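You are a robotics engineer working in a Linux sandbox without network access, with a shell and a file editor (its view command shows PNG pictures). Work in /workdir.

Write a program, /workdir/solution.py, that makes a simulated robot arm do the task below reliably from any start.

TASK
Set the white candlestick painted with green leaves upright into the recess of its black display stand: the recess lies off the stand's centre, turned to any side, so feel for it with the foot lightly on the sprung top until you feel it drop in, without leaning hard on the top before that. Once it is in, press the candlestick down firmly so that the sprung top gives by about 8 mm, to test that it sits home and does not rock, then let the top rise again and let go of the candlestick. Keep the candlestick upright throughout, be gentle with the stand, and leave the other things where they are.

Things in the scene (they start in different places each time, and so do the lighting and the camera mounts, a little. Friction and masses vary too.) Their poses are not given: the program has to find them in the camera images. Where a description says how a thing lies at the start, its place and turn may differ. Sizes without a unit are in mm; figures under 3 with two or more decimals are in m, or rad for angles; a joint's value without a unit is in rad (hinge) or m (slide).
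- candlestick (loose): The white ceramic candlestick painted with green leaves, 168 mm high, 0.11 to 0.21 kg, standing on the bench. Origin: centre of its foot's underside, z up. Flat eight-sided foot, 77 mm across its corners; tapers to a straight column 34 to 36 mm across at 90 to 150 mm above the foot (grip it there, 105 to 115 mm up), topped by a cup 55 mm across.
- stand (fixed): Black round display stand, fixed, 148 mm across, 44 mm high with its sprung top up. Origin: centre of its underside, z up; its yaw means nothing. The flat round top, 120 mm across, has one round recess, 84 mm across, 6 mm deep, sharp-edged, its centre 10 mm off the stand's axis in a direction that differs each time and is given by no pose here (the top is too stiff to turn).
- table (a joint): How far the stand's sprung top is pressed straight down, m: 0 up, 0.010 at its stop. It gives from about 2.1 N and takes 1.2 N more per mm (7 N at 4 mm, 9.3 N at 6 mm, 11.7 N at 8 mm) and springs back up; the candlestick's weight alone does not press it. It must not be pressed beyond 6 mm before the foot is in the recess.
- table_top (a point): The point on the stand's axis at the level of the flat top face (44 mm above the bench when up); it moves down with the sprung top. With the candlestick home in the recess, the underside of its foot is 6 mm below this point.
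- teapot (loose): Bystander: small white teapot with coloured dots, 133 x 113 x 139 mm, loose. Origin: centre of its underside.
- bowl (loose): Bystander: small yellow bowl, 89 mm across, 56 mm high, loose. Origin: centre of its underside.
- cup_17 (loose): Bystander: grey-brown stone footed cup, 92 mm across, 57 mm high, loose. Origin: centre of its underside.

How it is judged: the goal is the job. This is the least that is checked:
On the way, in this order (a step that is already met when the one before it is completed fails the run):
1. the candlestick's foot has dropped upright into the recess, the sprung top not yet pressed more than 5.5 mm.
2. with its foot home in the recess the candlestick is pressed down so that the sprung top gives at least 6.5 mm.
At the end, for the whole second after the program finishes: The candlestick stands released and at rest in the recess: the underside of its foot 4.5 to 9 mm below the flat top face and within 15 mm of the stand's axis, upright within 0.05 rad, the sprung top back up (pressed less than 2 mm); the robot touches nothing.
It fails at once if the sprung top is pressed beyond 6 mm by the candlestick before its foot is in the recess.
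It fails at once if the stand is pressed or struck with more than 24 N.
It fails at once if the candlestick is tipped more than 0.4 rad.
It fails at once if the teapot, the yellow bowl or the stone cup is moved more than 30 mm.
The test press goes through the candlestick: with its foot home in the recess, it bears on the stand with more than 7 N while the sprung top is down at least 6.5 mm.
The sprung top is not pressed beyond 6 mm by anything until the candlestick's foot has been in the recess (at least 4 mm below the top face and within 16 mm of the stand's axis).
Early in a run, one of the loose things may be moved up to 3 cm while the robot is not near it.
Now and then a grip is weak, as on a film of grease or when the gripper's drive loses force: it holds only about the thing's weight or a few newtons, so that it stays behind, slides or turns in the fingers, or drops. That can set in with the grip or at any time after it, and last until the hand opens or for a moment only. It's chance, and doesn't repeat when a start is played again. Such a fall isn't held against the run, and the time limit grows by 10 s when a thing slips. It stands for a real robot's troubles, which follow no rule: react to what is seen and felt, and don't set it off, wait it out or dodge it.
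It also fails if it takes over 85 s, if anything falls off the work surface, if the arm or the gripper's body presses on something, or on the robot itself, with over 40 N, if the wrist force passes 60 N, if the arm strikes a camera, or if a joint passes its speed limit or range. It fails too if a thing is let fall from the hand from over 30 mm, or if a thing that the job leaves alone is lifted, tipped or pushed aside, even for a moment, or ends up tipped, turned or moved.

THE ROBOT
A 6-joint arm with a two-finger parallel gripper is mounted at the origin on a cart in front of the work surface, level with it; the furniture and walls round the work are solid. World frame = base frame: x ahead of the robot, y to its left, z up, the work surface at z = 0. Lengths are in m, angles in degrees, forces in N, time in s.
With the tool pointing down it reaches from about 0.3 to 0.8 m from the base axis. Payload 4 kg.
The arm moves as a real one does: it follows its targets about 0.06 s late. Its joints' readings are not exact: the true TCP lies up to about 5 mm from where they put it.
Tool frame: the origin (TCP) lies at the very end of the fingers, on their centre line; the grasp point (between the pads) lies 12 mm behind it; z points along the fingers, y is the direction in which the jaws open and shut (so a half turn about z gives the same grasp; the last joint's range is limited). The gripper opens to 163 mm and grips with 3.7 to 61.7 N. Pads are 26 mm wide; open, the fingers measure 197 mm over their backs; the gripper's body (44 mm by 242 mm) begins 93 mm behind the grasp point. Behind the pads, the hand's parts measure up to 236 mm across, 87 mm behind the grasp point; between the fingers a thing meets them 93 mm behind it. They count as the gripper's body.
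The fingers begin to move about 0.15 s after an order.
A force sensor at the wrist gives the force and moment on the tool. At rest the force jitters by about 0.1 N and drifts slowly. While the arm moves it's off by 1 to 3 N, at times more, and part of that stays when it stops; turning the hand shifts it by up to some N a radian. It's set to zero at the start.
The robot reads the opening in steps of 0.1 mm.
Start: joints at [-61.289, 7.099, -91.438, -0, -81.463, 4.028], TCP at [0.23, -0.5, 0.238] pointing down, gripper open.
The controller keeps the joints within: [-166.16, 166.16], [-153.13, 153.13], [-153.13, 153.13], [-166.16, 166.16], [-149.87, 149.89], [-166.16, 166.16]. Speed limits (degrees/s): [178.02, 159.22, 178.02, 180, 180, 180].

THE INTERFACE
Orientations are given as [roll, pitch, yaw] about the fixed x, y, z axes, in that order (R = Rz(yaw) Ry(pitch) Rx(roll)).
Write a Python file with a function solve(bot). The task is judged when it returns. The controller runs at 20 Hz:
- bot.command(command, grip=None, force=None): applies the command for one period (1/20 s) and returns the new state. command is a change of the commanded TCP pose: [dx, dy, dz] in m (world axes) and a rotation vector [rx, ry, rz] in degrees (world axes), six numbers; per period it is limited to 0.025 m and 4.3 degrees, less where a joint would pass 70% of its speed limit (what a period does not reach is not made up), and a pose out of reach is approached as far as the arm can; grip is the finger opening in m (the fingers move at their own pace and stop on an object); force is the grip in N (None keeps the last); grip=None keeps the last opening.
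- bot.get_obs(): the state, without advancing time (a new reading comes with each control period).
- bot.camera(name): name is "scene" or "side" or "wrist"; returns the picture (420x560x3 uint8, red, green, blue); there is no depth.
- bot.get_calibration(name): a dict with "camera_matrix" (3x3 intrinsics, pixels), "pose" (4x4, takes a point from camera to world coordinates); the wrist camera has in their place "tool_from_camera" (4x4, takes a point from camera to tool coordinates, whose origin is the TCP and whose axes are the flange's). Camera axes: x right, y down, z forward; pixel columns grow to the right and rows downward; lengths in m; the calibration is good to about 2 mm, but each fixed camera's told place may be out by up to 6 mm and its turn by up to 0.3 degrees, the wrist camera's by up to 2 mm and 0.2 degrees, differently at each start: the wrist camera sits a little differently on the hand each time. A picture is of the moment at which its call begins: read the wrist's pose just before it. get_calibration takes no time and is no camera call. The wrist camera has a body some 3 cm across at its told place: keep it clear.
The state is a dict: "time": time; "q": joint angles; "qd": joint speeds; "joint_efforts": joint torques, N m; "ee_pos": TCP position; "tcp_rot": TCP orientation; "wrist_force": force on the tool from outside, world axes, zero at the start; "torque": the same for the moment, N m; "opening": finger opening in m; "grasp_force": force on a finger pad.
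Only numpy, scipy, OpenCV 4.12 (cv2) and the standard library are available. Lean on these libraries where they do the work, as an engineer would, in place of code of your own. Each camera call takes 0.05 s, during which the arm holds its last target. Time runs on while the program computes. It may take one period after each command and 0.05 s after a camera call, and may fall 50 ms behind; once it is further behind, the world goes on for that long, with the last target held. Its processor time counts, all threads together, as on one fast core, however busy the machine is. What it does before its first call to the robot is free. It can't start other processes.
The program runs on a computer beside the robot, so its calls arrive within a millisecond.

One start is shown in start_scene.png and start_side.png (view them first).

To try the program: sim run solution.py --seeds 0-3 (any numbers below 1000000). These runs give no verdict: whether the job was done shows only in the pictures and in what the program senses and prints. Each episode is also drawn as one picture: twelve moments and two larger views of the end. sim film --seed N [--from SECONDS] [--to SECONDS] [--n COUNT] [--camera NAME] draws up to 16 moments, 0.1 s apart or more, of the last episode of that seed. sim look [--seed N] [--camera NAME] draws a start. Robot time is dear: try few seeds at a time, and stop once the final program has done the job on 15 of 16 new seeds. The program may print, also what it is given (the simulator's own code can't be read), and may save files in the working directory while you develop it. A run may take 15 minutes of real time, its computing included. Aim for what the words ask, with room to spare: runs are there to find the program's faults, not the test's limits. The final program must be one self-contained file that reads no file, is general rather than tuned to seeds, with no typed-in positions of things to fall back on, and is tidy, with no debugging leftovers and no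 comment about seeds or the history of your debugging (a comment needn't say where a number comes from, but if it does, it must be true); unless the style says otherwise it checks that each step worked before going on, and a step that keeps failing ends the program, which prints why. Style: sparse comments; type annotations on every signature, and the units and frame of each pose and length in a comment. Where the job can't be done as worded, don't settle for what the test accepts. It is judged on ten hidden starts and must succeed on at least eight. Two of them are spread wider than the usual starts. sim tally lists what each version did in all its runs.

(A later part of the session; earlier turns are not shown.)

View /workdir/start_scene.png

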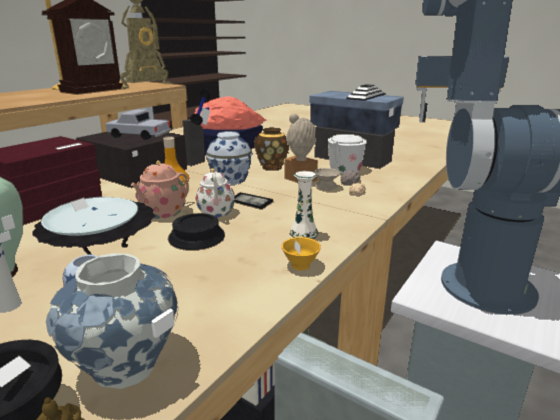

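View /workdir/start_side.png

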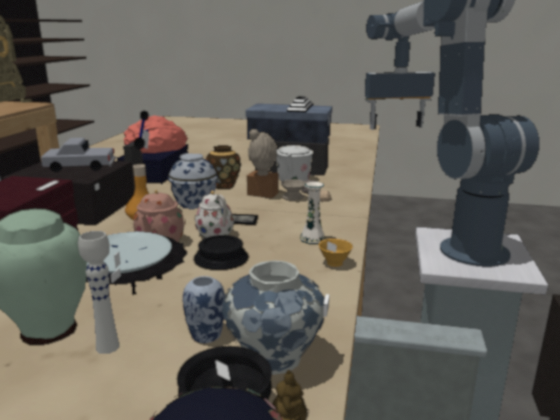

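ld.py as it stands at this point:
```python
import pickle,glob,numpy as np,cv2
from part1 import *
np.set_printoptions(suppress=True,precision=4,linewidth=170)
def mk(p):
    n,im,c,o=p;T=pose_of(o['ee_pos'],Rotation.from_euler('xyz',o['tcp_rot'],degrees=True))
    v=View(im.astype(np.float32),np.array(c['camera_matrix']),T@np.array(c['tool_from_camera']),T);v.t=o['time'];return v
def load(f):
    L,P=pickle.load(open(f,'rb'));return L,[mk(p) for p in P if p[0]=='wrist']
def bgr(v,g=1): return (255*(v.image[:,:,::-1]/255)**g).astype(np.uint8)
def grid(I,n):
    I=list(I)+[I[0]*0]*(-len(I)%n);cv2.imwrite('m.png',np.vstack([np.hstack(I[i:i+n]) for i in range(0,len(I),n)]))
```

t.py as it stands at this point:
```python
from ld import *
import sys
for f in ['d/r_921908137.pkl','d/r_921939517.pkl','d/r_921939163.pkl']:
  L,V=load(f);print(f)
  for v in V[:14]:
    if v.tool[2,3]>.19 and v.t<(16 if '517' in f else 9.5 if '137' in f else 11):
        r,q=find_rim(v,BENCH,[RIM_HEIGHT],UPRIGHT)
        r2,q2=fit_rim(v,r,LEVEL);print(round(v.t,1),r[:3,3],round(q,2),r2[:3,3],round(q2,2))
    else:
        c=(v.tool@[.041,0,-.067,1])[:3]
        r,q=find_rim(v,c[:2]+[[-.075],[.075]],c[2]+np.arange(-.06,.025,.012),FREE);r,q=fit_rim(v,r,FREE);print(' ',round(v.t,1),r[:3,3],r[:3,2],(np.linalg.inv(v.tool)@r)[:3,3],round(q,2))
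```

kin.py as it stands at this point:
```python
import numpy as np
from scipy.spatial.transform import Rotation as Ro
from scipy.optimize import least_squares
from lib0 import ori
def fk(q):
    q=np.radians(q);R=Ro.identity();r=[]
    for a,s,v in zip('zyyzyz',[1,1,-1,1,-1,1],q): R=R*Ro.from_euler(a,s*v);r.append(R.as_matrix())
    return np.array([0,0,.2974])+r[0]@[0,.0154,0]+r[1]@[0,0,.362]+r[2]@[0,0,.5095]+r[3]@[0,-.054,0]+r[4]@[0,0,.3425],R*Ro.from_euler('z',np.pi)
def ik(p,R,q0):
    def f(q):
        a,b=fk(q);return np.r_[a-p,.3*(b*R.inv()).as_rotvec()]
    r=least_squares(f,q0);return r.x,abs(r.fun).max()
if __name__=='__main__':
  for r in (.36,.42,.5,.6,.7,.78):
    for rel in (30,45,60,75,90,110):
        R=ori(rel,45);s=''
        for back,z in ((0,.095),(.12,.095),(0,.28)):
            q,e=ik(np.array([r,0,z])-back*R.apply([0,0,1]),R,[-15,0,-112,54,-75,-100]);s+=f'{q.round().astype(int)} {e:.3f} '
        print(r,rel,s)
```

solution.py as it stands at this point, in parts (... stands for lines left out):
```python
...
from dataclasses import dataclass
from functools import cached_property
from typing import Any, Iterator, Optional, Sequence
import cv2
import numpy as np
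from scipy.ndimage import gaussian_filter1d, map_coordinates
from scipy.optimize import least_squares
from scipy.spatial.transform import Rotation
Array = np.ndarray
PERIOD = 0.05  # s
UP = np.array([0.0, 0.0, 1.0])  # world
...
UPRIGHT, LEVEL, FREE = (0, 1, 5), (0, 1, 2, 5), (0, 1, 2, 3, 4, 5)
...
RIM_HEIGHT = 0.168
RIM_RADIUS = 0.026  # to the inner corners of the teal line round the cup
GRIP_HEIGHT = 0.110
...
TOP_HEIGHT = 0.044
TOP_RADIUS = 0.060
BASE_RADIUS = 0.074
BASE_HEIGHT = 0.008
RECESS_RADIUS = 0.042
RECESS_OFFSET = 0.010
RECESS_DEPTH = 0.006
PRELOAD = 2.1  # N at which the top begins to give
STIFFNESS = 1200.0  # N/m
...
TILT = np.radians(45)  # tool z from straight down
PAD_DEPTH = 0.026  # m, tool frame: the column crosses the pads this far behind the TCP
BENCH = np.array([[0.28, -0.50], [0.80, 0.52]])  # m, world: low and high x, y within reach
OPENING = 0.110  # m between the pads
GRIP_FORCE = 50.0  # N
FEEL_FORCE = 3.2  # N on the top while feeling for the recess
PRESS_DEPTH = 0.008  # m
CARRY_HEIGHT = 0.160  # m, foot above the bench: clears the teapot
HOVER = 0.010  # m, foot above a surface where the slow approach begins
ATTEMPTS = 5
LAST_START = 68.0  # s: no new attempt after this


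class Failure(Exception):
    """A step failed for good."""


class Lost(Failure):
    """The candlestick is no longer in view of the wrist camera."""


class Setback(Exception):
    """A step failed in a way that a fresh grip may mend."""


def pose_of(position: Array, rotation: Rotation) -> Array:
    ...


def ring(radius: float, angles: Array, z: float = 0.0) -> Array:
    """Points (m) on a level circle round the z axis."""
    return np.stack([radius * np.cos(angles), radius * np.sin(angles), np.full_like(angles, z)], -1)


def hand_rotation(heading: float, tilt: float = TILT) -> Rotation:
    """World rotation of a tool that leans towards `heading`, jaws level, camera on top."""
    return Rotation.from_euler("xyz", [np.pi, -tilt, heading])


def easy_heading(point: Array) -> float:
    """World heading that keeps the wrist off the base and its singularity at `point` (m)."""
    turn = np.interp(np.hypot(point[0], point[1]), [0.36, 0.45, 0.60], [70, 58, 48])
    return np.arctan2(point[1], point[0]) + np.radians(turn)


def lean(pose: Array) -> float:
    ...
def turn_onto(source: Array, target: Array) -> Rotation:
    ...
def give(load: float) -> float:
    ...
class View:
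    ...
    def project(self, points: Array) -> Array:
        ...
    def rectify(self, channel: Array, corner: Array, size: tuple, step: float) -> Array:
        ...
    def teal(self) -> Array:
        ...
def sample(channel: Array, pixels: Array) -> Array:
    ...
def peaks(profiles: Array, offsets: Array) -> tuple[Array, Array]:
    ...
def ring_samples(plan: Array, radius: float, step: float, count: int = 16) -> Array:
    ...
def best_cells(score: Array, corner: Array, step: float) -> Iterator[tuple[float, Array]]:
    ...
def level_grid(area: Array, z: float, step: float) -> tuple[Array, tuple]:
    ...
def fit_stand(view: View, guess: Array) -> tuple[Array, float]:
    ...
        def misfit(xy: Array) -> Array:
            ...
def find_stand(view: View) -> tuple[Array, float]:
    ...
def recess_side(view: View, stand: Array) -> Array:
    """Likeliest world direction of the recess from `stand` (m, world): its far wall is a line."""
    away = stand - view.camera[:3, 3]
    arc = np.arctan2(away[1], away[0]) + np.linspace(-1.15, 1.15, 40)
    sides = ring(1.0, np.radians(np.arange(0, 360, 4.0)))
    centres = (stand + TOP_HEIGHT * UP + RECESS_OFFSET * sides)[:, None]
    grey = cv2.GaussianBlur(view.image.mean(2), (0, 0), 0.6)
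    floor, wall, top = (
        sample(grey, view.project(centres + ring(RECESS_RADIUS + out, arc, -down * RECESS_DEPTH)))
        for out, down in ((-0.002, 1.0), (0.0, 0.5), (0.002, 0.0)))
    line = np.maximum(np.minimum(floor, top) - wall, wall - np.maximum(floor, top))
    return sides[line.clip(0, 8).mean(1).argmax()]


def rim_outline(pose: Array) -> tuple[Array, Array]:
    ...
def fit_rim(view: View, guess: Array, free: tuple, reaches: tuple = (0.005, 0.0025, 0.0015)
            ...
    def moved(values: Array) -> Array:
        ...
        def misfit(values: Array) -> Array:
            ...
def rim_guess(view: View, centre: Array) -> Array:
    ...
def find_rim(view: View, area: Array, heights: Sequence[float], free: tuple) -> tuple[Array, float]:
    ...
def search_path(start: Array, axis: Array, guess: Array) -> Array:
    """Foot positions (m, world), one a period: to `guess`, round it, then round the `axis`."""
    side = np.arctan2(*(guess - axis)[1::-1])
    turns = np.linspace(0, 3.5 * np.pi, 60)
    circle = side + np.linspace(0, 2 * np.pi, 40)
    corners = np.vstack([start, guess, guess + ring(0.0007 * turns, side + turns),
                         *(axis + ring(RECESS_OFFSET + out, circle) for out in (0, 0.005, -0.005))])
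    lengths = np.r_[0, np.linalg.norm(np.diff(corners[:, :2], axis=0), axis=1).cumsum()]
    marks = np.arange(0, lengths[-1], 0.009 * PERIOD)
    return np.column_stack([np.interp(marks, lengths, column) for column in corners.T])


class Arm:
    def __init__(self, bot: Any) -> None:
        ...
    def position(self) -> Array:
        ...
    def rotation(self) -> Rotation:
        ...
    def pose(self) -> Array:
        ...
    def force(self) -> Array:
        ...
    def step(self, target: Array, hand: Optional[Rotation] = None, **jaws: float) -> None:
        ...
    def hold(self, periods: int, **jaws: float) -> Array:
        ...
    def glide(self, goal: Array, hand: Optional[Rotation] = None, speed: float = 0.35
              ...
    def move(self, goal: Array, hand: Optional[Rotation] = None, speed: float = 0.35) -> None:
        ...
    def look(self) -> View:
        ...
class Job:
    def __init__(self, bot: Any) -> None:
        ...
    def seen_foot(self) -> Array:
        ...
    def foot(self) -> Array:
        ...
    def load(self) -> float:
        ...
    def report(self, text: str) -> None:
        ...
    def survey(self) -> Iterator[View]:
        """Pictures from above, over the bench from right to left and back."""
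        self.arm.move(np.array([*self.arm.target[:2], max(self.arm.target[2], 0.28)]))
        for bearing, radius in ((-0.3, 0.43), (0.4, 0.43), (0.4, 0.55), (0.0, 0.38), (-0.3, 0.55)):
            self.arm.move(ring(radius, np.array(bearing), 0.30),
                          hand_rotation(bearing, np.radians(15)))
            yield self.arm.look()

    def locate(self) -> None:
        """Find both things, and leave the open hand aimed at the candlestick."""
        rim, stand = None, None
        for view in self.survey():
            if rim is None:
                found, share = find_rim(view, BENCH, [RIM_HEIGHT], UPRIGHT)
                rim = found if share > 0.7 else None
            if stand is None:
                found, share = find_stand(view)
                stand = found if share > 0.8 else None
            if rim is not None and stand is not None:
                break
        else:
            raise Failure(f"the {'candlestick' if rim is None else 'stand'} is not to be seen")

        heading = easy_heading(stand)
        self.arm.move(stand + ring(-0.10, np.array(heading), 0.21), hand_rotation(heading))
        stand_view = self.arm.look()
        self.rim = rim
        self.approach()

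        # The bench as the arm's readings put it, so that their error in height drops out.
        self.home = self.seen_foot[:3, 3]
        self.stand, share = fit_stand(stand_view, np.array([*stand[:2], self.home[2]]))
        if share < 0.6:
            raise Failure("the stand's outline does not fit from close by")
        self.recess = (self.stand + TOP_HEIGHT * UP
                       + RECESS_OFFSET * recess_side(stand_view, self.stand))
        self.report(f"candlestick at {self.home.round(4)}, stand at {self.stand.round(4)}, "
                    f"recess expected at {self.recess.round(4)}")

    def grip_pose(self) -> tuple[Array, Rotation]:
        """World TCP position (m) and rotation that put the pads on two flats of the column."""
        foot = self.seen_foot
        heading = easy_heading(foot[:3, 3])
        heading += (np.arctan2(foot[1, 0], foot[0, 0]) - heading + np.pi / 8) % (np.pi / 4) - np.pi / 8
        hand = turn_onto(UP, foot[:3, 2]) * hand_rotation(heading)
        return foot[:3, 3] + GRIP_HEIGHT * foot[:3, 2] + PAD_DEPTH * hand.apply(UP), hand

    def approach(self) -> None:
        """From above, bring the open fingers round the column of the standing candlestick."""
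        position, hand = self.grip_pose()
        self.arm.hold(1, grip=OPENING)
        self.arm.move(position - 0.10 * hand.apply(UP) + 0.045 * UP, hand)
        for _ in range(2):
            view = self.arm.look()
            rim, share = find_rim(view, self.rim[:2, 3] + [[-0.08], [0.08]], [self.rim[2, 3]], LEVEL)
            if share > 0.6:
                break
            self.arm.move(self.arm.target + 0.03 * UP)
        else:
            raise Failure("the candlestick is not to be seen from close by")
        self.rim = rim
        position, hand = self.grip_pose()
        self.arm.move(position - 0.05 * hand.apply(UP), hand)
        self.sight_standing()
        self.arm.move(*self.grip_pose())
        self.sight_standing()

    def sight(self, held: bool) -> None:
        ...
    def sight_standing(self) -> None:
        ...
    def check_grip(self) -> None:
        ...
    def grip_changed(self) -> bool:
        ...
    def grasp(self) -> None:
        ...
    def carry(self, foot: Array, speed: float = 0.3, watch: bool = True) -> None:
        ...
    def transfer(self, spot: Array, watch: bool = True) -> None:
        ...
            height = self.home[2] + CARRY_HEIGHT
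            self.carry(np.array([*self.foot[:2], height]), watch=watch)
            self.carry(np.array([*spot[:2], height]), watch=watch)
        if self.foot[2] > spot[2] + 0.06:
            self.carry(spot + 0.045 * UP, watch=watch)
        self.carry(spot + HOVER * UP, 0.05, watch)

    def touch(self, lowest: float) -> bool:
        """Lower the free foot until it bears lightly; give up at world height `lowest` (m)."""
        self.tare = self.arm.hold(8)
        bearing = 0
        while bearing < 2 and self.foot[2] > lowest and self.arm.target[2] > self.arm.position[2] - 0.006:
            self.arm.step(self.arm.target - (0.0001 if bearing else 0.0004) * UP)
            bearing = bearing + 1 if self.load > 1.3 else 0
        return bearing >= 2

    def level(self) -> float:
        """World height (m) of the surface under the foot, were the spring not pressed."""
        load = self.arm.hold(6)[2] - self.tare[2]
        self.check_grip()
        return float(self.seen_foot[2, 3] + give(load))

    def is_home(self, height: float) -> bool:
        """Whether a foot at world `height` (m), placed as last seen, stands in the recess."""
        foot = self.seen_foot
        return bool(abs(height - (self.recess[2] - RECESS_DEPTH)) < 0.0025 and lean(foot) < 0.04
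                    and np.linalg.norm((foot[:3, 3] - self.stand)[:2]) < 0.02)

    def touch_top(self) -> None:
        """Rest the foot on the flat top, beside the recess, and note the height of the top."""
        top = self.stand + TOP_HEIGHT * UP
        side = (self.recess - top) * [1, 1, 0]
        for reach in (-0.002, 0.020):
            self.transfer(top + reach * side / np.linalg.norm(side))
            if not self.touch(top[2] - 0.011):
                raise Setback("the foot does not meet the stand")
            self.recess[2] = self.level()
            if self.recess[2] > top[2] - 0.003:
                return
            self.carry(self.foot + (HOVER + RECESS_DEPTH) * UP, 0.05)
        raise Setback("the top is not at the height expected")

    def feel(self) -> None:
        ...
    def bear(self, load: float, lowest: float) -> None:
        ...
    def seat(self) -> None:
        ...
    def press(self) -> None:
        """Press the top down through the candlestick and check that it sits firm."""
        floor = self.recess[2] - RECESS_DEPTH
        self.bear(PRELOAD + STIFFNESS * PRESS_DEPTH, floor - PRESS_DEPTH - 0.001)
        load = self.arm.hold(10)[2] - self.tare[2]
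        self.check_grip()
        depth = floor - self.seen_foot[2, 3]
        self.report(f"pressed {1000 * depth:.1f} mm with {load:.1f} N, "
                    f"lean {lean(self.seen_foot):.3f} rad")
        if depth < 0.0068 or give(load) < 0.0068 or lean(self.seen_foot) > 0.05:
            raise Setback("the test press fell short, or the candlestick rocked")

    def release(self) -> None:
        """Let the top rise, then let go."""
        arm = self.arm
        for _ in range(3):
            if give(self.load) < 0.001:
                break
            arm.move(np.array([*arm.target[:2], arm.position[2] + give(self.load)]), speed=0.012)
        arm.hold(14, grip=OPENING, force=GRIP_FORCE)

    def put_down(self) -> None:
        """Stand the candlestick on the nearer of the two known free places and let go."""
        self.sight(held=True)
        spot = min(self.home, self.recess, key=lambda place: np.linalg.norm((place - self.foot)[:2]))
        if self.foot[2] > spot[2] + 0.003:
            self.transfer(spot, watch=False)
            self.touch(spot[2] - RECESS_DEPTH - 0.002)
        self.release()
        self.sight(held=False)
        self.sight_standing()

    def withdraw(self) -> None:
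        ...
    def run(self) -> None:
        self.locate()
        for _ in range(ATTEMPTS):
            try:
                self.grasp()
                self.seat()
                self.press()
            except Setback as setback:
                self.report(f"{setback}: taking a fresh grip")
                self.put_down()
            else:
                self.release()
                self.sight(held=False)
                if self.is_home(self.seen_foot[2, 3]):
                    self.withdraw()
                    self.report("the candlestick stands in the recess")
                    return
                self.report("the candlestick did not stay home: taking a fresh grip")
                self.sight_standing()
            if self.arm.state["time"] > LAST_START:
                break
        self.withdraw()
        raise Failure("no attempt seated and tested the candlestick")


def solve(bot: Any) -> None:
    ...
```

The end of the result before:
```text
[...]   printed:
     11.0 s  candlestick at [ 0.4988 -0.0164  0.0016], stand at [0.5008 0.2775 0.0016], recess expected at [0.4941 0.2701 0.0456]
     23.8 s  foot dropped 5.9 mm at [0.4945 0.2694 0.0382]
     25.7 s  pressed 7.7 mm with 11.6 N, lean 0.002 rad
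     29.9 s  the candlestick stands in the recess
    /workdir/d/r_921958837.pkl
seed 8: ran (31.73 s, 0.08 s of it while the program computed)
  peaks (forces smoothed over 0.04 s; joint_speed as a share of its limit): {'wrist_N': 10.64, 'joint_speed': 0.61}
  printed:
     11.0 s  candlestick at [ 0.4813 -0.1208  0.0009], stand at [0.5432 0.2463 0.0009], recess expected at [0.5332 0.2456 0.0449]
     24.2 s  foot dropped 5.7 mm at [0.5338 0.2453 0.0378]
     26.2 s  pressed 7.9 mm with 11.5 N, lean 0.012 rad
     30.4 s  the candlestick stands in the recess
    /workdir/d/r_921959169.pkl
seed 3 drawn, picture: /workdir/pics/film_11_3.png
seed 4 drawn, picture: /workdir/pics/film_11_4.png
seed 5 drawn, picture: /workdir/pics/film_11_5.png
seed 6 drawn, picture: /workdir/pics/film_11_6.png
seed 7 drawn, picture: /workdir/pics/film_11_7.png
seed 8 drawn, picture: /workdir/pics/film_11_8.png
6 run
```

```bash
cd /workdir; cat > tr.py <<'E'
from ld import *
import sys
L,V=load(sys.argv[1]);a,b,k=float(sys.argv[2]),float(sys.argv[3]),int(sys.argv[4])
for o in L[::k]:
    if a<o['time']<b: print(round(o['time'],2),(o['ee_pos']*1e3).round(1),((o['cp']-o['ee_pos'])*1e3).round(1),o['wrist_force'].round(1),o['tcp_rot'].round(1),round(o['opening']*1e3,1),round(o['grasp_force'],1))
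I=[bgr(v,.8) for v in V if a<v.t<b][:12]
if I: grid([cv2.resize(i,None,fx=.7,fy=.7) for i in I],4)
E
python3 tr.py d/r_921955502.pkl 11.8 14.5 2; python3 tr.py d/r_921956502.pkl 21 35.5 3; sim film --seed 6 --from 9 --to 17 --n 8 --camera side
```

View /workdir/pics/film_11_6.png

```text
11.87 [ 563.9 -262.4   94.8] [-0.5 -0.2 -0.6] [-1.3 -0.5 -0.8] [180.  -45.1  12. ] 79.0 0.0
11.97 [ 563.9 -262.4   94.8] [-0.5 -0.2 -0.7] [-1.6 -0.5 -0.5] [180.  -45.1  12. ] 59.4 0.0
12.07 [ 563.9 -262.4   94.8] [-0.5 -0.2 -0.6] [-1.6 -0.4 -0.5] [180.  -45.1  12. ] 39.8 0.0
12.17 [ 563.9 -262.4   94.8] [-0.5 -0.2 -0.6] [-1.2 -0.2 -0.8] [180.  -45.1  12. ] 32.5 12.0
12.27 [ 563.9 -262.4   94.8] [-0.5 -0.2 -0.7] [-1.5 -0.4 -0.6] [179.9 -45.1  12. ] 32.1 50.7
12.37 [ 564.  -262.4   94.9] [-0.6 -0.2 -0.7] [-1.  -0.3  0.8] [179.9 -45.1  12. ] 32.6 10.4
12.47 [ 564.  -262.4   94.9] [-0.6 -0.2 -0.7] [-1.  -0.3  0.8] [179.9 -45.1  12. ] 32.6 8.1
12.67 [ 563.8 -262.7   94.9] [-0.4  0.1 -0.7] [-1.4 -0.5  0.4] [179.9 -45.1  12. ] 32.6 8.0
12.77 [ 563.7 -262.8   94.9] [-0.4  0.3 -0.7] [-1.3 -0.4  0.5] [179.9 -45.1  12. ] 32.6 8.0
12.87 [ 563.7 -262.9   94.8] [-0.3  0.3 -0.6] [-1.7 -0.4 -0.9] [180.  -45.1  12. ] 44.8 0.0
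12.97 [ 563.7 -263.    94.8] [-0.3  0.4 -0.7] [-1.4 -0.5 -0.8] [179.9 -45.1  12. ] 63.5 0.0
13.07 [ 563.7 -263.    94.8] [-0.3  0.4 -0.7] [-1.4 -0.8 -0.7] [179.9 -45.1  12. ] 83.1 0.0
13.17 [ 563.7 -263.    94.8] [-0.3  0.4 -0.7] [-1.2 -0.5 -0.7] [179.9 -45.1  12. ] 102.5 0.0
13.27 [ 563.7 -263.    94.8] [-0.3  0.4 -0.6] [-1.5 -0.3 -0.6] [179.9 -45.1  12. ] 109.1 0.0
13.47 [ 563.7 -263.    94.8] [-0.3  0.4 -0.7] [-1.4 -0.4 -0.7] [179.9 -45.1  12. ] 110.0 0.0
13.57 [ 563.7 -263.    94.8] [-0.3  0.4 -0.7] [-1.4 -0.4 -0.5] [179.9 -45.1  12. ] 110.0 0.0
13.67 [ 563.7 -263.    94.8] [-0.3  0.4 -0.7] [-1.4 -0.4 -0.7] [179.9 -45.1  12. ] 97.8 0.0
13.77 [ 563.7 -263.    94.8] [-0.3  0.4 -0.7] [-1.5 -0.3 -0.7] [179.9 -45.1  12. ] 79.0 0.0
13.87 [ 563.7 -263.    94.8] [-0.3  0.4 -0.6] [-1.3 -0.6 -0.7] [179.9 -45.1  12. ] 59.4 0.0
13.97 [ 563.7 -263.    94.8] [-0.3  0.4 -0.6] [-1.4 -0.6 -0.8] [179.9 -45.1  12. ] 39.8 0.0
14.07 [ 563.7 -263.    94.8] [-0.3  0.4 -0.6] [-1.3 -0.5 -1.2] [179.9 -45.1  12. ] 32.5 12.2
14.17 [ 563.7 -263.    94.8] [-0.3  0.4 -0.6] [-1.4 -0.5 -0.9] [179.9 -45.1  12. ] 32.1 50.9
14.27 [ 563.7 -263.    94.8] [-0.3  0.4 -0.6] [-1.4 -0.4 -1.2] [179.9 -45.1  12. ] 32.1 50.9
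14.37 [ 563.7 -263.    94.8] [-0.3  0.4 -0.6] [-1.3 -0.5 -0.9] [179.9 -45.1  12. ] 32.1 50.9
21.06 [478.  224.  138.4] [-0.2 -0.  -0.7] [ 0.  -4.1 -0. ] [180.  -45.1  77. ] 32.1 38.1
21.21 [478.  224.  138.2] [-0.2 -0.  -0.5] [ 0.1 -4.   0. ] [180.  -45.1  77. ] 32.1 38.1
21.36 [478.  224.  138.2] [-0.2 -0.  -0.5] [ 0.1 -3.8  0.1] [180.  -45.1  77. ] 32.1 38.1
21.56 [478.  223.8 137.3] [1.1 0.8 0.3] [ 0.2 -3.2  1.5] [-179.9  -45.    76.9] 32.1 38.1
21.71 [478.5 223.8 136.4] [1.7 1.6 1.7] [-0.5 -2.8  1.5] [-179.7  -45.    76.7] 32.1 38.1
21.86 [480.5 224.6 137.6] [0.9 1.5 0.6] [-0.6 -3.4  0.2] [-179.8  -45.    76.8] 32.1 38.0
22.01 [482.1 225.8 138. ] [0.5 1.  0. ] [-0.4 -3.8 -1.3] [-179.9  -45.    76.9] 32.0 38.0
22.21 [483.  226.9 137.7] [ 0.7  0.6 -0.1] [-0.1 -3.3 -0.8] [-180.  -45.   77.] 32.0 38.1
22.36 [484.4 227.7 137.4] [ 0.5  0.5 -0.3] [-0.5 -3.  -0.8] [180. -45.  77.] 32.0 38.0
22.51 [485.6 228.5 137.1] [ 0.4  0.4 -0.3] [-0.8 -4.  -0.9] [-180.  -45.   77.] 32.0 38.1
22.66 [486.8 229.3 136.8] [ 0.4  0.4 -0.4] [-0.6 -3.2 -1. ] [180. -45.  77.] 32.0 38.1
23.08 [487.3 229.6 136.5] [-0.1 -0.  -0.2] [-0.3 -3.3 -0.8] [-180.  -45.   77.] 32.0 38.1
23.23 [487.4 229.6 136.5] [-0.2  0.  -0.1] [-0.4 -3.6 -1.5] [-180.  -45.   77.] 53.3 0.0
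23.38 [487.4 229.6 136.5] [-0.2  0.  -0.1] [-0.3 -3.6 -1.4] [-180.  -45.   77.] 82.6 0.0
23.53 [487.4 229.6 136.5] [-0.2  0.  -0.1] [-0.  -3.5 -1.6] [-180.  -45.   77.] 107.3 0.0
23.95 [487.2 229.8 136.4] [ 0.1 -0.3 -0.7] [-1. -4. -1.] [-179.7  -45.    76.7] 110.0 0.0
24.1 [486.5 228.1 133.2] [ 1.9  1.  -0.6] [-0.2 -4.8 -1.5] [-177.9  -41.1   75.3] 110.0 0.0
24.25 [490.  231.4 136.3] [-1.6 -2.4 -3.7] [-0.4 -2.9 -1.8] [-178.   -40.1   75.6] 110.0 0.0
24.45 [488.6 230.6 134.3] [-0.2 -1.5 -1.7] [-0.1 -3.  -1.7] [-177.8  -39.9   75.5] 110.0 0.0
24.6 [488.5 229.8 133.4] [-0.1 -0.7 -0.8] [-0.4 -3.5 -1.4] [-177.7  -39.8   75.4] 97.8 0.0
24.75 [488.5 229.3 133.2] [-0.1 -0.2 -0.6] [-0.2 -3.5 -1.5] [-177.7  -39.8   75.4] 69.3 0.0
24.9 [488.5 229.1 133. ] [-0.1 -0.  -0.4] [ 0.1 -3.7 -1.1] [-177.7  -39.8   75.4] 39.8 0.0
25.05 [488.5 229.  133. ] [-0.1  0.  -0.4] [-0.1 -3.2 -1. ] [-177.7  -39.8   75.4] 32.4 13.0
25.2 [488.5 229.  133. ] [-0.1  0.  -0.4] [-0.1 -3.7 -0.9] [-177.7  -39.8   75.4] 32.0 50.8
25.35 [488.5 229.  133. ] [-0.1  0.  -0.4] [-0.1 -3.5 -1.1] [-177.7  -39.8   75.4] 32.0 50.8
25.55 [488.4 227.7 132.9] [-1.2 -0.5  4.1] [-0.  -1.9 -0.6] [-178.   -40.1   75.7] 32.0 50.8
25.7 [485.3 223.9 139.3] [-0.5 -0.5  6.5] [ 0.7 -3.  -2.6] [-179.   -42.5   76.2] 32.0 51.0
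25.85 [483.3 219.8 147.1] [0.2 1.8 3. ] [ 0.  -3.6 -2.7] [179.9 -44.6  76.8] 32.0 51.0
26.0 [483.2 219.8 149. ] [0.3 1.8 1.2] [-0.1 -3.5 -2.8] [179.7 -45.   77. ] 32.0 51.0
26.2 [483.1 220.3 149.3] [-1.3  2.   0.1] [-0.  -3.6 -2.8] [179.8 -45.   77. ] 32.0 51.0
26.35 [479.7 222.7 148.7] [-1.3  0.9 -0.8] [-0.2 -3.  -3. ] [179.8 -45.1  77.1] 32.0 51.0
26.5 [477.7 223.5 148.2] [ 0.7  0.1 -0.3] [ 0.4 -3.3 -2.5] [179.7 -45.1  77.1] 32.0 51.0
26.7 [477.9 223.4 148.1] [ 0.4  0.1 -0.2] [-0.  -3.5 -2.7] [179.7 -45.1  77.1] 32.0 51.0
26.85 [478.  223.5 148.1] [ 0.4  0.1 -0.2] [ 0.1 -3.4 -2.9] [179.7 -45.1  77.2] 32.0 51.0
27.0 [478.  223.5 148.1] [ 0.4  0.1 -0.2] [-0.  -3.6 -2.6] [179.7 -45.1  77.2] 32.0 51.0
27.15 [478.5 223.6 148.2] [-0.1  0.  -1.4] [ 0.2 -3.4 -2.6] [179.6 -45.1  77.2] 32.0 51.0
27.3 [478.7 223.6 147. ] [-0.3 -0.  -1.4] [-0.5 -3.3 -2.9] [179.5 -45.1  77.3] 32.0 51.0
27.45 [478.8 223.6 145.6] [-0.4 -0.1 -1.3] [-0.  -3.5 -2.8] [179.6 -45.1  77.2] 32.0 51.0
27.6 [479.1 223.7 144.6] [-0.7 -0.1 -1.5] [-0.2 -3.7 -2.7] [179.5 -45.1  77.3] 32.0 51.0
27.75 [479.1 223.8 143.4] [-0.7 -0.2 -1.5] [-0.1 -3.8 -2.2] [179.5 -45.1  77.3] 32.0 51.0
27.9 [478.5 223.8 141.7] [-0.1 -0.2 -1. ] [ 0.  -3.2 -2.8] [179.6 -45.1  77.2] 32.0 51.0
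28.05 [478.3 223.9 140.4] [ 0.  -0.3 -0.8] [-0.5 -3.4 -2.2] [179.6 -45.1  77.2] 32.0 51.0
28.2 [478.3 223.9 139.1] [ 0.1 -0.3 -0.8] [-0.1 -3.4 -2.8] [179.6 -45.1  77.2] 32.0 51.0
28.35 [478.2 224.  137.9] [ 0.2 -0.4 -0.8] [ 0.2 -3.5 -1.8] [179.7 -45.1  77.2] 32.0 51.0
28.5 [478.4 224.1 137.2] [ 0.  -0.6 -0.6] [-0.2 -3.5  0.1] [179.7 -45.1  77.2] 32.0 51.0
28.65 [478.4 224.1 137.2] [ 0.  -0.6 -0.5] [-0.5 -3.5  0.2] [179.7 -45.1  77.2] 32.0 51.0
28.85 [478.3 224.1 137. ] [ 0.4  0.2 -0.3] [ 0.2 -3.2  0.4] [179.6 -45.1  77.2] 32.0 51.0
29.0 [478.5 223.9 136. ] [1.4 1.  0.7] [-0.  -2.9  1.2] [179.8 -45.1  77. ] 32.0 51.1
29.15 [479.4 224.  135.4] [1.7 1.6 1.5] [-2.2 -3.4  1.5] [180.  -45.1  76.8] 32.0 51.0
29.3 [481.4 225.  136.6] [0.8 1.2 0.5] [-1.3 -4.   0.4] [179.8 -45.1  76.9] 32.0 50.9
29.5 [483.1 226.4 137.1] [ 0.3  0.5 -0.1] [-0.8 -3.9 -0.4] [179.7 -45.1  77.1] 32.0 50.9
29.65 [484.1 227.  136.8] [ 0.6  0.5 -0.1] [-0.7 -3.3 -3.1] [179.7 -45.1  77.2] 32.0 51.1
29.8 [484.6 227.2 136. ] [ 0.   0.3 -0.2] [-0.9 -3.6 -3.1] [179.7 -45.   77.1] 32.0 51.1
29.95 [484.9 227.4 135.7] [-0.3  0.1 -0.7] [-0.3 -3.8 -2.6] [179.6 -45.1  77.2] 32.0 51.1
30.15 [485.1 227.5 135. ] [-0.5 -0.  -0.9] [-0.3 -3.7 -2.8] [179.6 -45.1  77.2] 32.0 51.1
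30.3 [485.3 227.6 134.5] [-0.7 -0.1 -1.3] [-0.1 -3.6 -2.6] [179.5 -45.1  77.3] 32.0 51.1
30.45 [485.5 227.7 133.7] [-0.9 -0.2 -1.6] [-0.2 -3.3 -2.4] [179.5 -45.1  77.3] 32.0 51.1
30.6 [485.6 227.7 132.6] [-1.  -0.2 -1.7] [-0.1 -3.2 -2.1] [179.5 -45.1  77.3] 32.0 51.1
30.75 [485.3 227.9 131.3] [-0.7 -0.4 -1.2] [ 1.1 -3.8  0.1] [179.5 -45.1  77.3] 32.0 51.1
30.9 [485.1 227.9 130.9] [-0.5 -0.4 -0.8] [ 0.9 -3.7  0.3] [179.6 -45.1  77.2] 32.0 51.1
31.05 [484.9 227.9 130.7] [-0.2 -0.3 -0.6] [ 1.1 -3.6  0.4] [179.6 -45.1  77.2] 32.0 51.1
31.2 [484.7 227.9 130.6] [-0.1 -0.3 -0.5] [ 1.  -3.6  0.7] [179.6 -45.1  77.2] 32.0 51.1
31.4 [484.6 227.8 130.1] [ 0.  -0.3 -1.2] [ 1.2 -3.3  1.2] [179.6 -45.1  77.3] 32.0 51.2
31.55 [484.7 227.9 128.7] [-0.  -0.4 -1. ] [ 0.9 -4.2  3.2] [179.6 -45.1  77.2] 32.0 51.1
31.7 [484.7 228.  127.6] [-0.  -0.5 -1.1] [ 1.1 -4.2  4. ] [179.6 -45.1  77.2] 32.0 51.1
31.85 [484.7 228.1 126.6] [-0.1 -0.6 -1.3] [ 0.8 -4.5  5.9] [179.6 -45.1  77.3] 32.0 51.1
32.0 [484.8 228.2 125.6] [-0.1 -0.7 -1.4] [ 0.7 -4.4  6.8] [179.6 -45.2  77.3] 32.0 51.1
32.15 [484.8 228.2 124.8] [-0.2 -0.7 -1.3] [ 0.2 -4.6  7.8] [179.6 -45.2  77.2] 32.0 51.1
32.3 [484.8 228.2 124.4] [-0.2 -0.7 -1.3] [ 0.1 -4.5  8.3] [179.6 -45.2  77.2] 32.0 51.1
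32.45 [484.8 228.3 124.2] [-0.2 -0.7 -1.3] [-0.1 -4.4  8.5] [179.6 -45.2  77.2] 32.0 51.1
32.6 [484.8 228.3 124. ] [-0.2 -0.7 -1.3] [-0.3 -4.6  8.8] [179.6 -45.2  77.2] 32.0 51.1
32.75 [484.9 228.3 123.9] [-0.2 -0.7 -1.3] [-0.2 -4.6  8.9] [179.6 -45.2  77.2] 32.0 51.1
32.9 [484.9 228.3 123.9] [-0.2 -0.7 -1.3] [-0.3 -4.6  8.7] [179.6 -45.2  77.2] 32.0 51.1
33.05 [484.9 228.3 123.9] [-0.2 -0.7 -1.3] [-0.2 -4.6  8.7] [179.6 -45.2  77.2] 32.0 51.1
33.25 [484.9 228.3 123.9] [-0.2 -0.7 -1.2] [-0.2 -4.6  8.8] [179.6 -45.2  77.2] 32.0 51.1
33.4 [484.9 228.3 123.9] [-0.2 -0.7 -0.7] [-0.2 -4.8  8.8] [179.6 -45.2  77.2] 32.0 51.1
33.55 [484.9 228.3 123.9] [-0.2 -0.7  0.5] [ 0.1 -5.   8.7] [179.7 -45.2  77.2] 32.0 51.0
33.7 [485.  228.3 124.4] [-0.4 -0.7  1.6] [ 0.2 -5.   8. ] [179.8 -45.2  77. ] 32.0 51.0
33.85 [485.1 228.4 126. ] [-0.5 -0.9  1.8] [-0.1 -5.3  6.1] [179.8 -45.3  76.8] 32.0 50.9
34.0 [485.  228.2 127.4] [-0.3 -0.7  2.1] [ 0.8 -4.8  5. ] [179.8 -45.2  76.8] 32.0 51.0
34.15 [484.8 228.1 128.5] [-0.2 -0.5  2.3] [ 1.7 -3.9  3.5] [179.8 -45.2  76.8] 32.0 51.0
34.3 [483.8 227.8 129.4] [ 0.8 -0.3  2.2] [ 1.4 -3.   2.1] [179.9 -45.1  76.8] 32.0 51.1
34.45 [483.5 227.6 130.4] [ 1.2 -0.1  1.4] [ 0.7 -2.9  0.9] [179.9 -45.1  76.9] 32.0 51.2
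34.6 [483.5 227.6 130.9] [ 1.1 -0.   0.9] [-0.4 -2.5  0.3] [179.9 -45.1  77. ] 32.0 51.2
34.75 [483.8 227.5 131.3] [0.8 0.  0.5] [-1.1 -3.3 -0.1] [179.8 -45.1  77.1] 32.0 51.1
34.9 [484.1 227.4 131.6] [0.5 0.1 0.2] [-0.2 -3.3 -1.5] [179.7 -45.1  77.1] 53.3 0.0
35.05 [484.3 227.4 131.8] [ 0.3  0.1 -0. ] [-0.4 -3.6 -1.4] [179.7 -45.1  77.1] 82.5 0.0
35.2 [484.4 227.4 131.9] [ 0.2  0.1 -0.2] [-0.3 -3.6 -1.7] [179.7 -45.1  77.2] 107.3 0.0
35.4 [484.5 227.4 132. ] [ 0.1 -0.3  0.2] [-0.5 -3.4 -1.6] [179.7 -45.1  77.2] 110.0 0.0
picture: /workdir/pics/part_0_6.png
```

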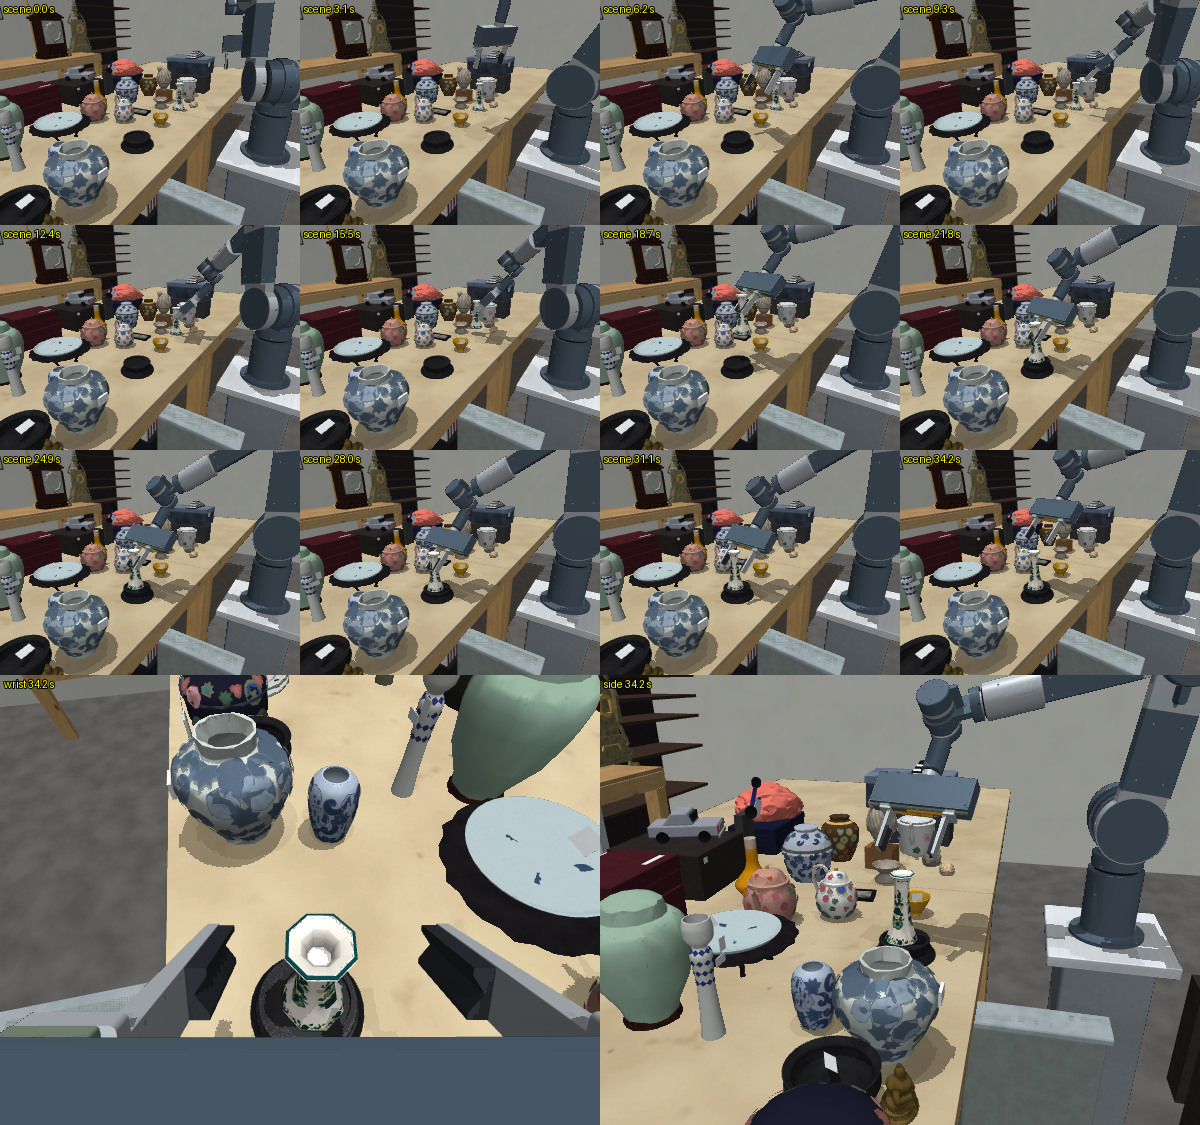

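```bash
cd /workdir; cat > t.py <<'E'
from ld import *
D=pickle.load(open('d/p0.pkl','rb'))
P={n:np.array(D[n][1]['camera_matrix'])@np.linalg.inv(D[n][1]['pose'])[:3] for n in('scene','side')}
z=lambda x,y,o=0:((x-o)/3.5+250,y/3.5+20)
for n,a,b in [('pot lid',z(312,408),z(970,435,805)),('head',z(152,385),z(855,425,805)),('bun',z(123,337),z(825,378,805)),('box corner',z(497,258),z(1100,277,805)),('rim',z(166,494),z(990,532,805))]:
    X=cv2.triangulatePoints(P['scene'],P['side'],np.array(a),np.array(b));print(n,(X[:3]/X[3]).ravel())
L,V=load('d/r_921955502.pkl')
grid([bgr(v,.8) for v in V[:6]],3)
E
python3 t.py
```

View /workdir/m.png

```text
pot lid [ 0.6133 -0.6056  0.104 ]
head [ 0.6928 -0.3895  0.1638]
bun [ 0.7204 -0.38    0.2129]
box corner [ 0.4969 -0.8562  0.2447]
rim [ 0.497  -0.0783  0.1534]
```

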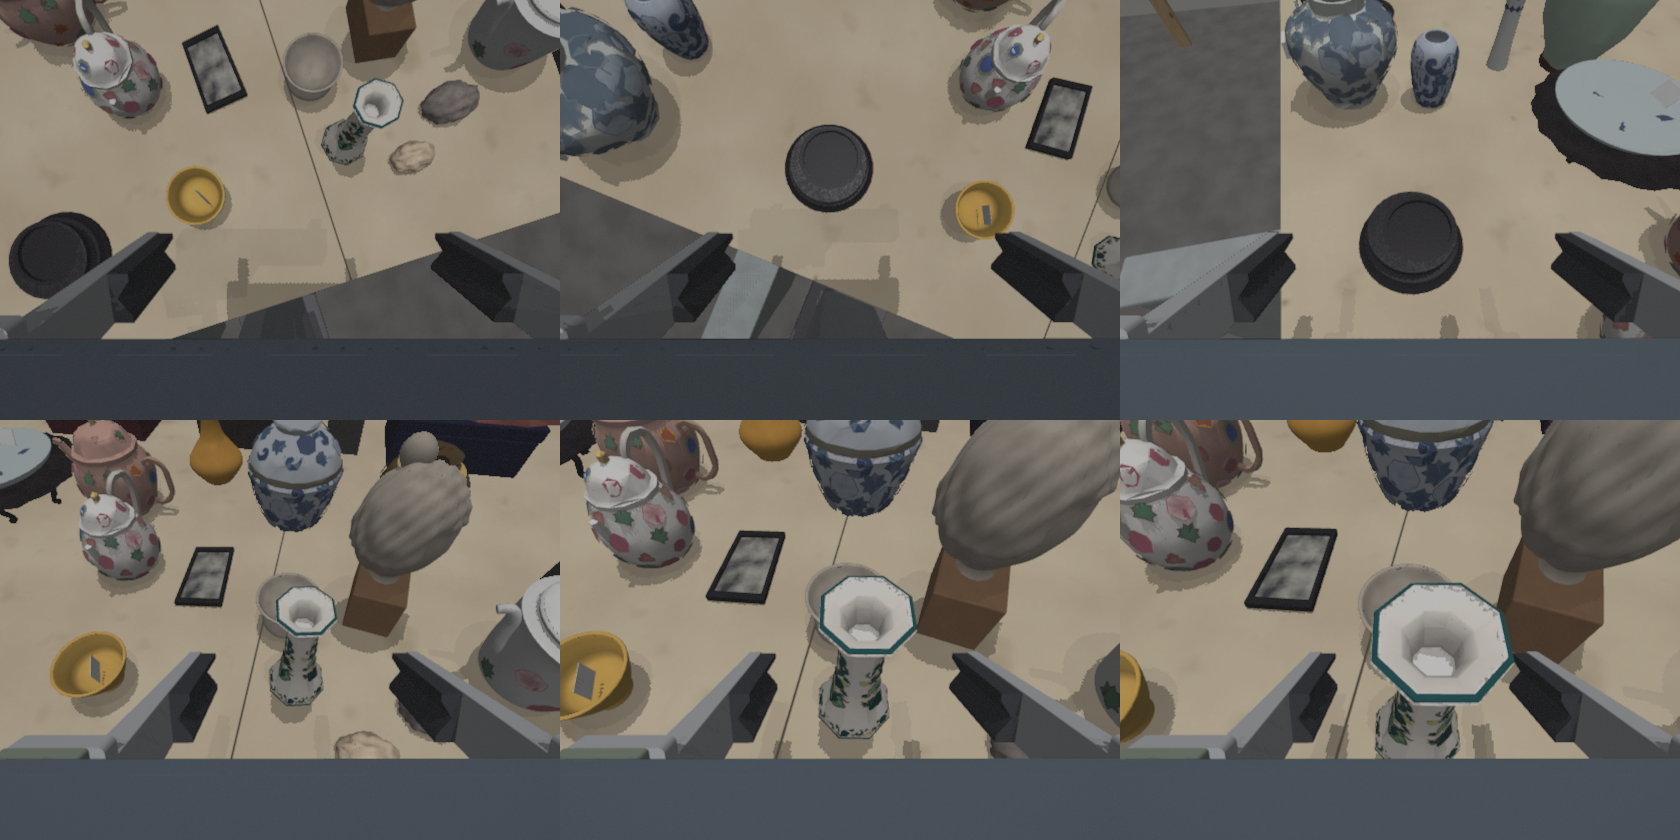

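```bash
cd /workdir; python3 - <<'E'
s=open('part1.py').read()
s=s.replace("[0.36, 0.45, 0.60], [70, 58, 48])","[0.36, 0.45, 0.62], [70, 57, 38])")
s=s.replace('''"""The candlestick is no longer in view of the wrist camera."""''','''"""The candlestick has left the hand or the wrist camera's view."""''')
open('part1.py','w').write(s)
s=open('part2.py').read()
a=s.index("    def locate");b=s.index("        heading = easy_heading(stand)")
s=s[:a]+'''    def search(self, heights: Sequence[float], stand: Optional[Array] = None) -> Array:
        """Find the rim at one of `heights`, and the `stand` unless given (all m, world)."""
        seen = False
        for view in self.survey():
            if not seen:
                self.rim, share = find_rim(view, BENCH, heights, UPRIGHT)
                seen = share > 0.65
            if stand is None:
                found, share = find_stand(view)
                stand = found if share > 0.8 else None
            if seen and stand is not None:
                return stand
        raise Failure("the stand is not to be seen" if seen else "no upright candlestick is in view")

    def locate(self) -> None:
        """Find both things, and leave the open fingers round the candlestick."""
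        stand = self.search([RIM_HEIGHT])
'''+s[b:]
s=s.replace("        self.rim = rim\n        self.approach()","        self.approach()")
s=s.replace('''    def grip_pose(self) -> tuple[Array, Rotation]:
        """World TCP position (m) and rotation that put the pads on two flats of the column."""
        foot = self.seen_foot
        heading = easy_heading(foot[:3, 3])
        heading += (np.arctan2(foot[1, 0], foot[0, 0]) - heading + np.pi / 8) % (np.pi / 4) - np.pi / 8
''','''    def grip_pose(self, heading: Optional[float] = None) -> tuple[Array, Rotation]:
        """World TCP position (m) and rotation that put the pads on two flats of the column.

        The flats are those nearest to the world `heading`, by default the hand's present one.
        """
        foot = self.seen_foot
        if heading is None:
            heading = bearing_of(self.arm.hand.apply(UP))
        heading += (bearing_of(foot[:3, 0]) - heading + np.pi / 8) % (np.pi / 4) - np.pi / 8
''')
s=s.replace('''        position, hand = self.grip_pose()
        self.arm.hold(1, grip=OPENING)''','''        position, hand = self.grip_pose(easy_heading(self.rim[:3, 3]))
        self.arm.hold(1, grip=OPENING)''')
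s=s.replace('''            view = self.arm.look()
            rim, share = find_rim(view, self.rim[:2, 3] + [[-0.08], [0.08]], [self.rim[2, 3]], LEVEL)
''','''            area = self.rim[:2, 3] + [[-0.08], [0.08]]
            rim, share = find_rim(self.arm.look(), area, [self.rim[2, 3]], LEVEL)
''')
a=s.index("    def touch(");b=s.index("    def level")
s=s[:a]+'''    def touch(self, lowest: float) -> bool:
        """Lower the free foot until it bears lightly; give up at world height `lowest` (m)."""
        arm = self.arm
        self.tare = arm.hold(8)
        for _ in range(150):
            if self.foot[2] < lowest:
                break
            arm.step(arm.target - 0.0004 * UP)
            if self.load > 1.3 and self.resting_load(4) > 1.3:
                return True
        return False

    def resting_load(self, periods: int) -> float:
        """The load (N) once the arm stands still, free of the sensor's error in motion."""
        return float(self.arm.hold(periods)[2] - self.tare[2])

'''+s[b:]
s=s.replace("load = self.arm.hold(6)[2] - self.tare[2]","load = self.resting_load(4)").replace("load = self.arm.hold(10)[2] - self.tare[2]","load = self.resting_load(10)")
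a=s.index("        for reach in (-0.002, 0.020)");b=s.index("    def feel")
s=s[:a]+'''        # Too low a first touch may be the recess itself; the second place cannot be.
        for reach, tolerance in ((-0.002, 0.003), (0.020, 0.006)):
            self.transfer(top + reach * side / np.linalg.norm(side))
            if not self.touch(top[2] - 0.011):
                self.check_grip()
                raise Setback("the foot does not meet the stand")
            height = self.level()
            if abs(height - top[2]) < tolerance:
                self.recess[2] = height
                return
            self.carry(self.foot + (HOVER + RECESS_DEPTH) * UP, 0.05)
        raise Setback("the top is not at the height expected")

'''+s[b:]
s=s.replace('''let go."""
        self.sight(held=True)
''','''let go."""
        if self.arm.state["opening"] < 0.02:
            raise Lost("the hand is empty")
        self.sight(held=True)
''')
s=s.replace("        self.release()\n        self.sight(held=False)\n        self.sight_standing()","        self.release()\n        self.sight_standing()")
a=s.index("    def run(");b=s.index("def solve")
s=s[:a]+'''    def attempt(self) -> bool:
        """Grip, seat, test and release; unless it is lost, the candlestick ends up standing."""
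        try:
            self.grasp()
            self.seat()
            self.press()
        except Setback as setback:
            self.report(f"{setback}: putting it down for a fresh grip")
            self.put_down()
            return False
        self.release()
        self.sight_standing()
        if not self.is_home(self.seen_foot[2, 3]):
            self.report("the candlestick did not stay home")
            return False
        return True

    def run(self) -> None:
        self.locate()
        for _ in range(ATTEMPTS):
            try:
                if self.attempt():
                    self.withdraw()
                    self.report("the candlestick stands in the recess")
                    return
            except Lost as lost:
                self.report(f"{lost}: looking for it again")
                self.arm.hold(14, grip=OPENING)
                self.search([RIM_HEIGHT, RIM_HEIGHT + TOP_HEIGHT - RECESS_DEPTH], self.stand)
                self.approach()
            if self.arm.state["time"] > LAST_START:
                break
        self.withdraw()
        raise Failure("no attempt seated and tested the candlestick")


'''+s[b:]
open('part2.py','w').write(s)
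s=open('part1.py').read()
s=s.replace('''def hand_rotation(''','''def bearing_of(vector: Array) -> float:
    """Direction of a world vector about the vertical."""
    return float(np.arctan2(vector[1], vector[0]))


def hand_rotation(''')
s=s.replace("np.arctan2(point[1], point[0]) + np","bearing_of(point) + np").replace('''    away = stand - view.camera[:3, 3]
    arc = np.arctan2(away[1], away[0]) +''','''    arc = bearing_of(stand - view.camera[:3, 3]) +''').replace("np.arctan2(*(guess - axis)[1::-1])","bearing_of(guess - axis)")
open('part1.py','w').write(s)
E
cat part1.py part2.py > solution.py
cat > t.py <<'E'
from ld import *
from kin import ik
import itertools
def seg(a,b,q):
    (p0,R0),(p1,R1)=a,b;t=(R1*R0.inv()).as_rotvec();d=np.linalg.norm(p1-p0)
    T=max(1.57*d/.35,1.6*np.linalg.norm(t),3*d**.5);Q=[];n=10
    for i in range(n+1):
        s=.5-.5*np.cos(np.pi*i/n);q,e=ik(p0+s*(p1-p0),Rotation.from_rotvec(s*t)*R0,q);Q.append(q)
    Q=np.array(Q);return Q,abs(np.diff(Q,axis=0)).max()/(T/n)
for c,s,dh in itertools.product([(.37,-.25),(.37,.0),(.62,-.3),(.62,.0)],[(.38,.12),(.66,.4),(.42,.38)],[-.39,.39]):
    c=np.array([*c,0]);s=np.array([*s,0]);hs=easy_heading(s);Hs=hand_rotation(hs);H=hand_rotation(easy_heading(c)+dh)
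    g=lambda f,H:f+GRIP_HEIGHT*UP+PAD_DEPTH*H.apply(UP)
    W=[(ring(.43,np.array(.4),.3),hand_rotation(.4,.26)),(s+ring(-.1,np.array(hs),.21),Hs),(g(c,H)-.1*H.apply(UP)+.045*UP,H),(g(c,H),H),(g(c+.16*UP,H),H),(g(s+.16*UP,Hs),Hs),(g(s+.03*UP,Hs),Hs)]
    q=[20,-20,-100,0,-80,0];A=[];v=0
    for a,b in zip(W,W[1:]): Q,w=seg(a,b,q);q=Q[-1];A.append(Q);v=max(v,w)
    A=np.vstack(A);print(c[:2],s[:2],dh,abs(A).max(0).round(),'minq5',abs(A[:,4]).min().round(),'v',round(v))
E
python3 t.py
```

```text
[ 0.37 -0.25] [0.38 0.12] -0.39 [ 69.  39. 141.  56.  91. 119.] minq5 47.0 v 121
[ 0.37 -0.25] [0.38 0.12] 0.39 [ 67.  37. 129.  48.  93. 125.] minq5 72.0 v 121
[ 0.37 -0.25] [0.66 0.4 ] -0.39 [ 69.  44. 142.  56.  77.  94.] minq5 44.0 v 96
[ 0.37 -0.25] [0.66 0.4 ] 0.39 [ 67.  28. 120.  50.  91. 125.] minq5 44.0 v 96
[ 0.37 -0.25] [0.42 0.38] -0.39 [ 69.  48. 143.  56.  77.  96.] minq5 47.0 v 90
[ 0.37 -0.25] [0.42 0.38] 0.39 [ 67.  31. 128.  55.  91. 125.] minq5 51.0 v 90
[0.37 0.  ] [0.38 0.12] -0.39 [ 47.  41. 145.  52.  91. 119.] minq5 62.0 v 121
[0.37 0.  ] [0.38 0.12] 0.39 [ 35.  37. 129.  48.  98. 134.] minq5 72.0 v 121
[0.37 0.  ] [0.66 0.4 ] -0.39 [ 47.  41. 145.  52.  85. 106.] minq5 44.0 v 96
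[0.37 0.  ] [0.66 0.4 ] 0.39 [ 35.  28. 119.  50.  98. 134.] minq5 44.0 v 96
[0.37 0.  ] [0.42 0.38] -0.39 [ 47.  41. 145.  55.  85. 106.] minq5 51.0 v 90
[0.37 0.  ] [0.42 0.38] 0.39 [ 35.  31. 124.  55.  98. 134.] minq5 51.0 v 90
[ 0.62 -0.3 ] [0.38 0.12] -0.39 [ 43.  37. 129.  49.  91. 119.] minq5 19.0 v 121
[ 0.62 -0.3 ] [0.38 0.12] 0.39 [ 49.  37. 129.  51.  91. 119.] minq5 62.0 v 121
[ 0.62 -0.3 ] [0.66 0.4 ] -0.39 [ 33.  28. 122.  50.  77.  81.] minq5 19.0 v 96
[ 0.62 -0.3 ] [0.66 0.4 ] 0.39 [ 49.  30. 117.  51.  77. 103.] minq5 44.0 v 96
[ 0.62 -0.3 ] [0.42 0.38] -0.39 [ 33.  31. 129.  55.  77.  96.] minq5 19.0 v 90
[ 0.62 -0.3 ] [0.42 0.38] 0.39 [ 49.  31. 124.  55.  77. 104.] minq5 51.0 v 90
[0.62 0.  ] [0.38 0.12] -0.39 [ 30.  37. 129.  52.  91. 119.] minq5 19.0 v 121
[0.62 0.  ] [0.38 0.12] 0.39 [ 30.  37. 129.  52.  91. 119.] minq5 61.0 v 121
[0.62 0.  ] [0.66 0.4 ] -0.39 [ 29.  28. 129.  52.  77.  81.] minq5 19.0 v 96
[0.62 0.  ] [0.66 0.4 ] 0.39 [ 29.  28. 117.  52.  77. 107.] minq5 44.0 v 96
[0.62 0.  ] [0.42 0.38] -0.39 [ 29.  31. 130.  55.  77.  96.] minq5 19.0 v 90
[0.62 0.  ] [0.42 0.38] 0.39 [ 29.  31. 124.  55.  77. 107.] minq5 51.0 v 90
```

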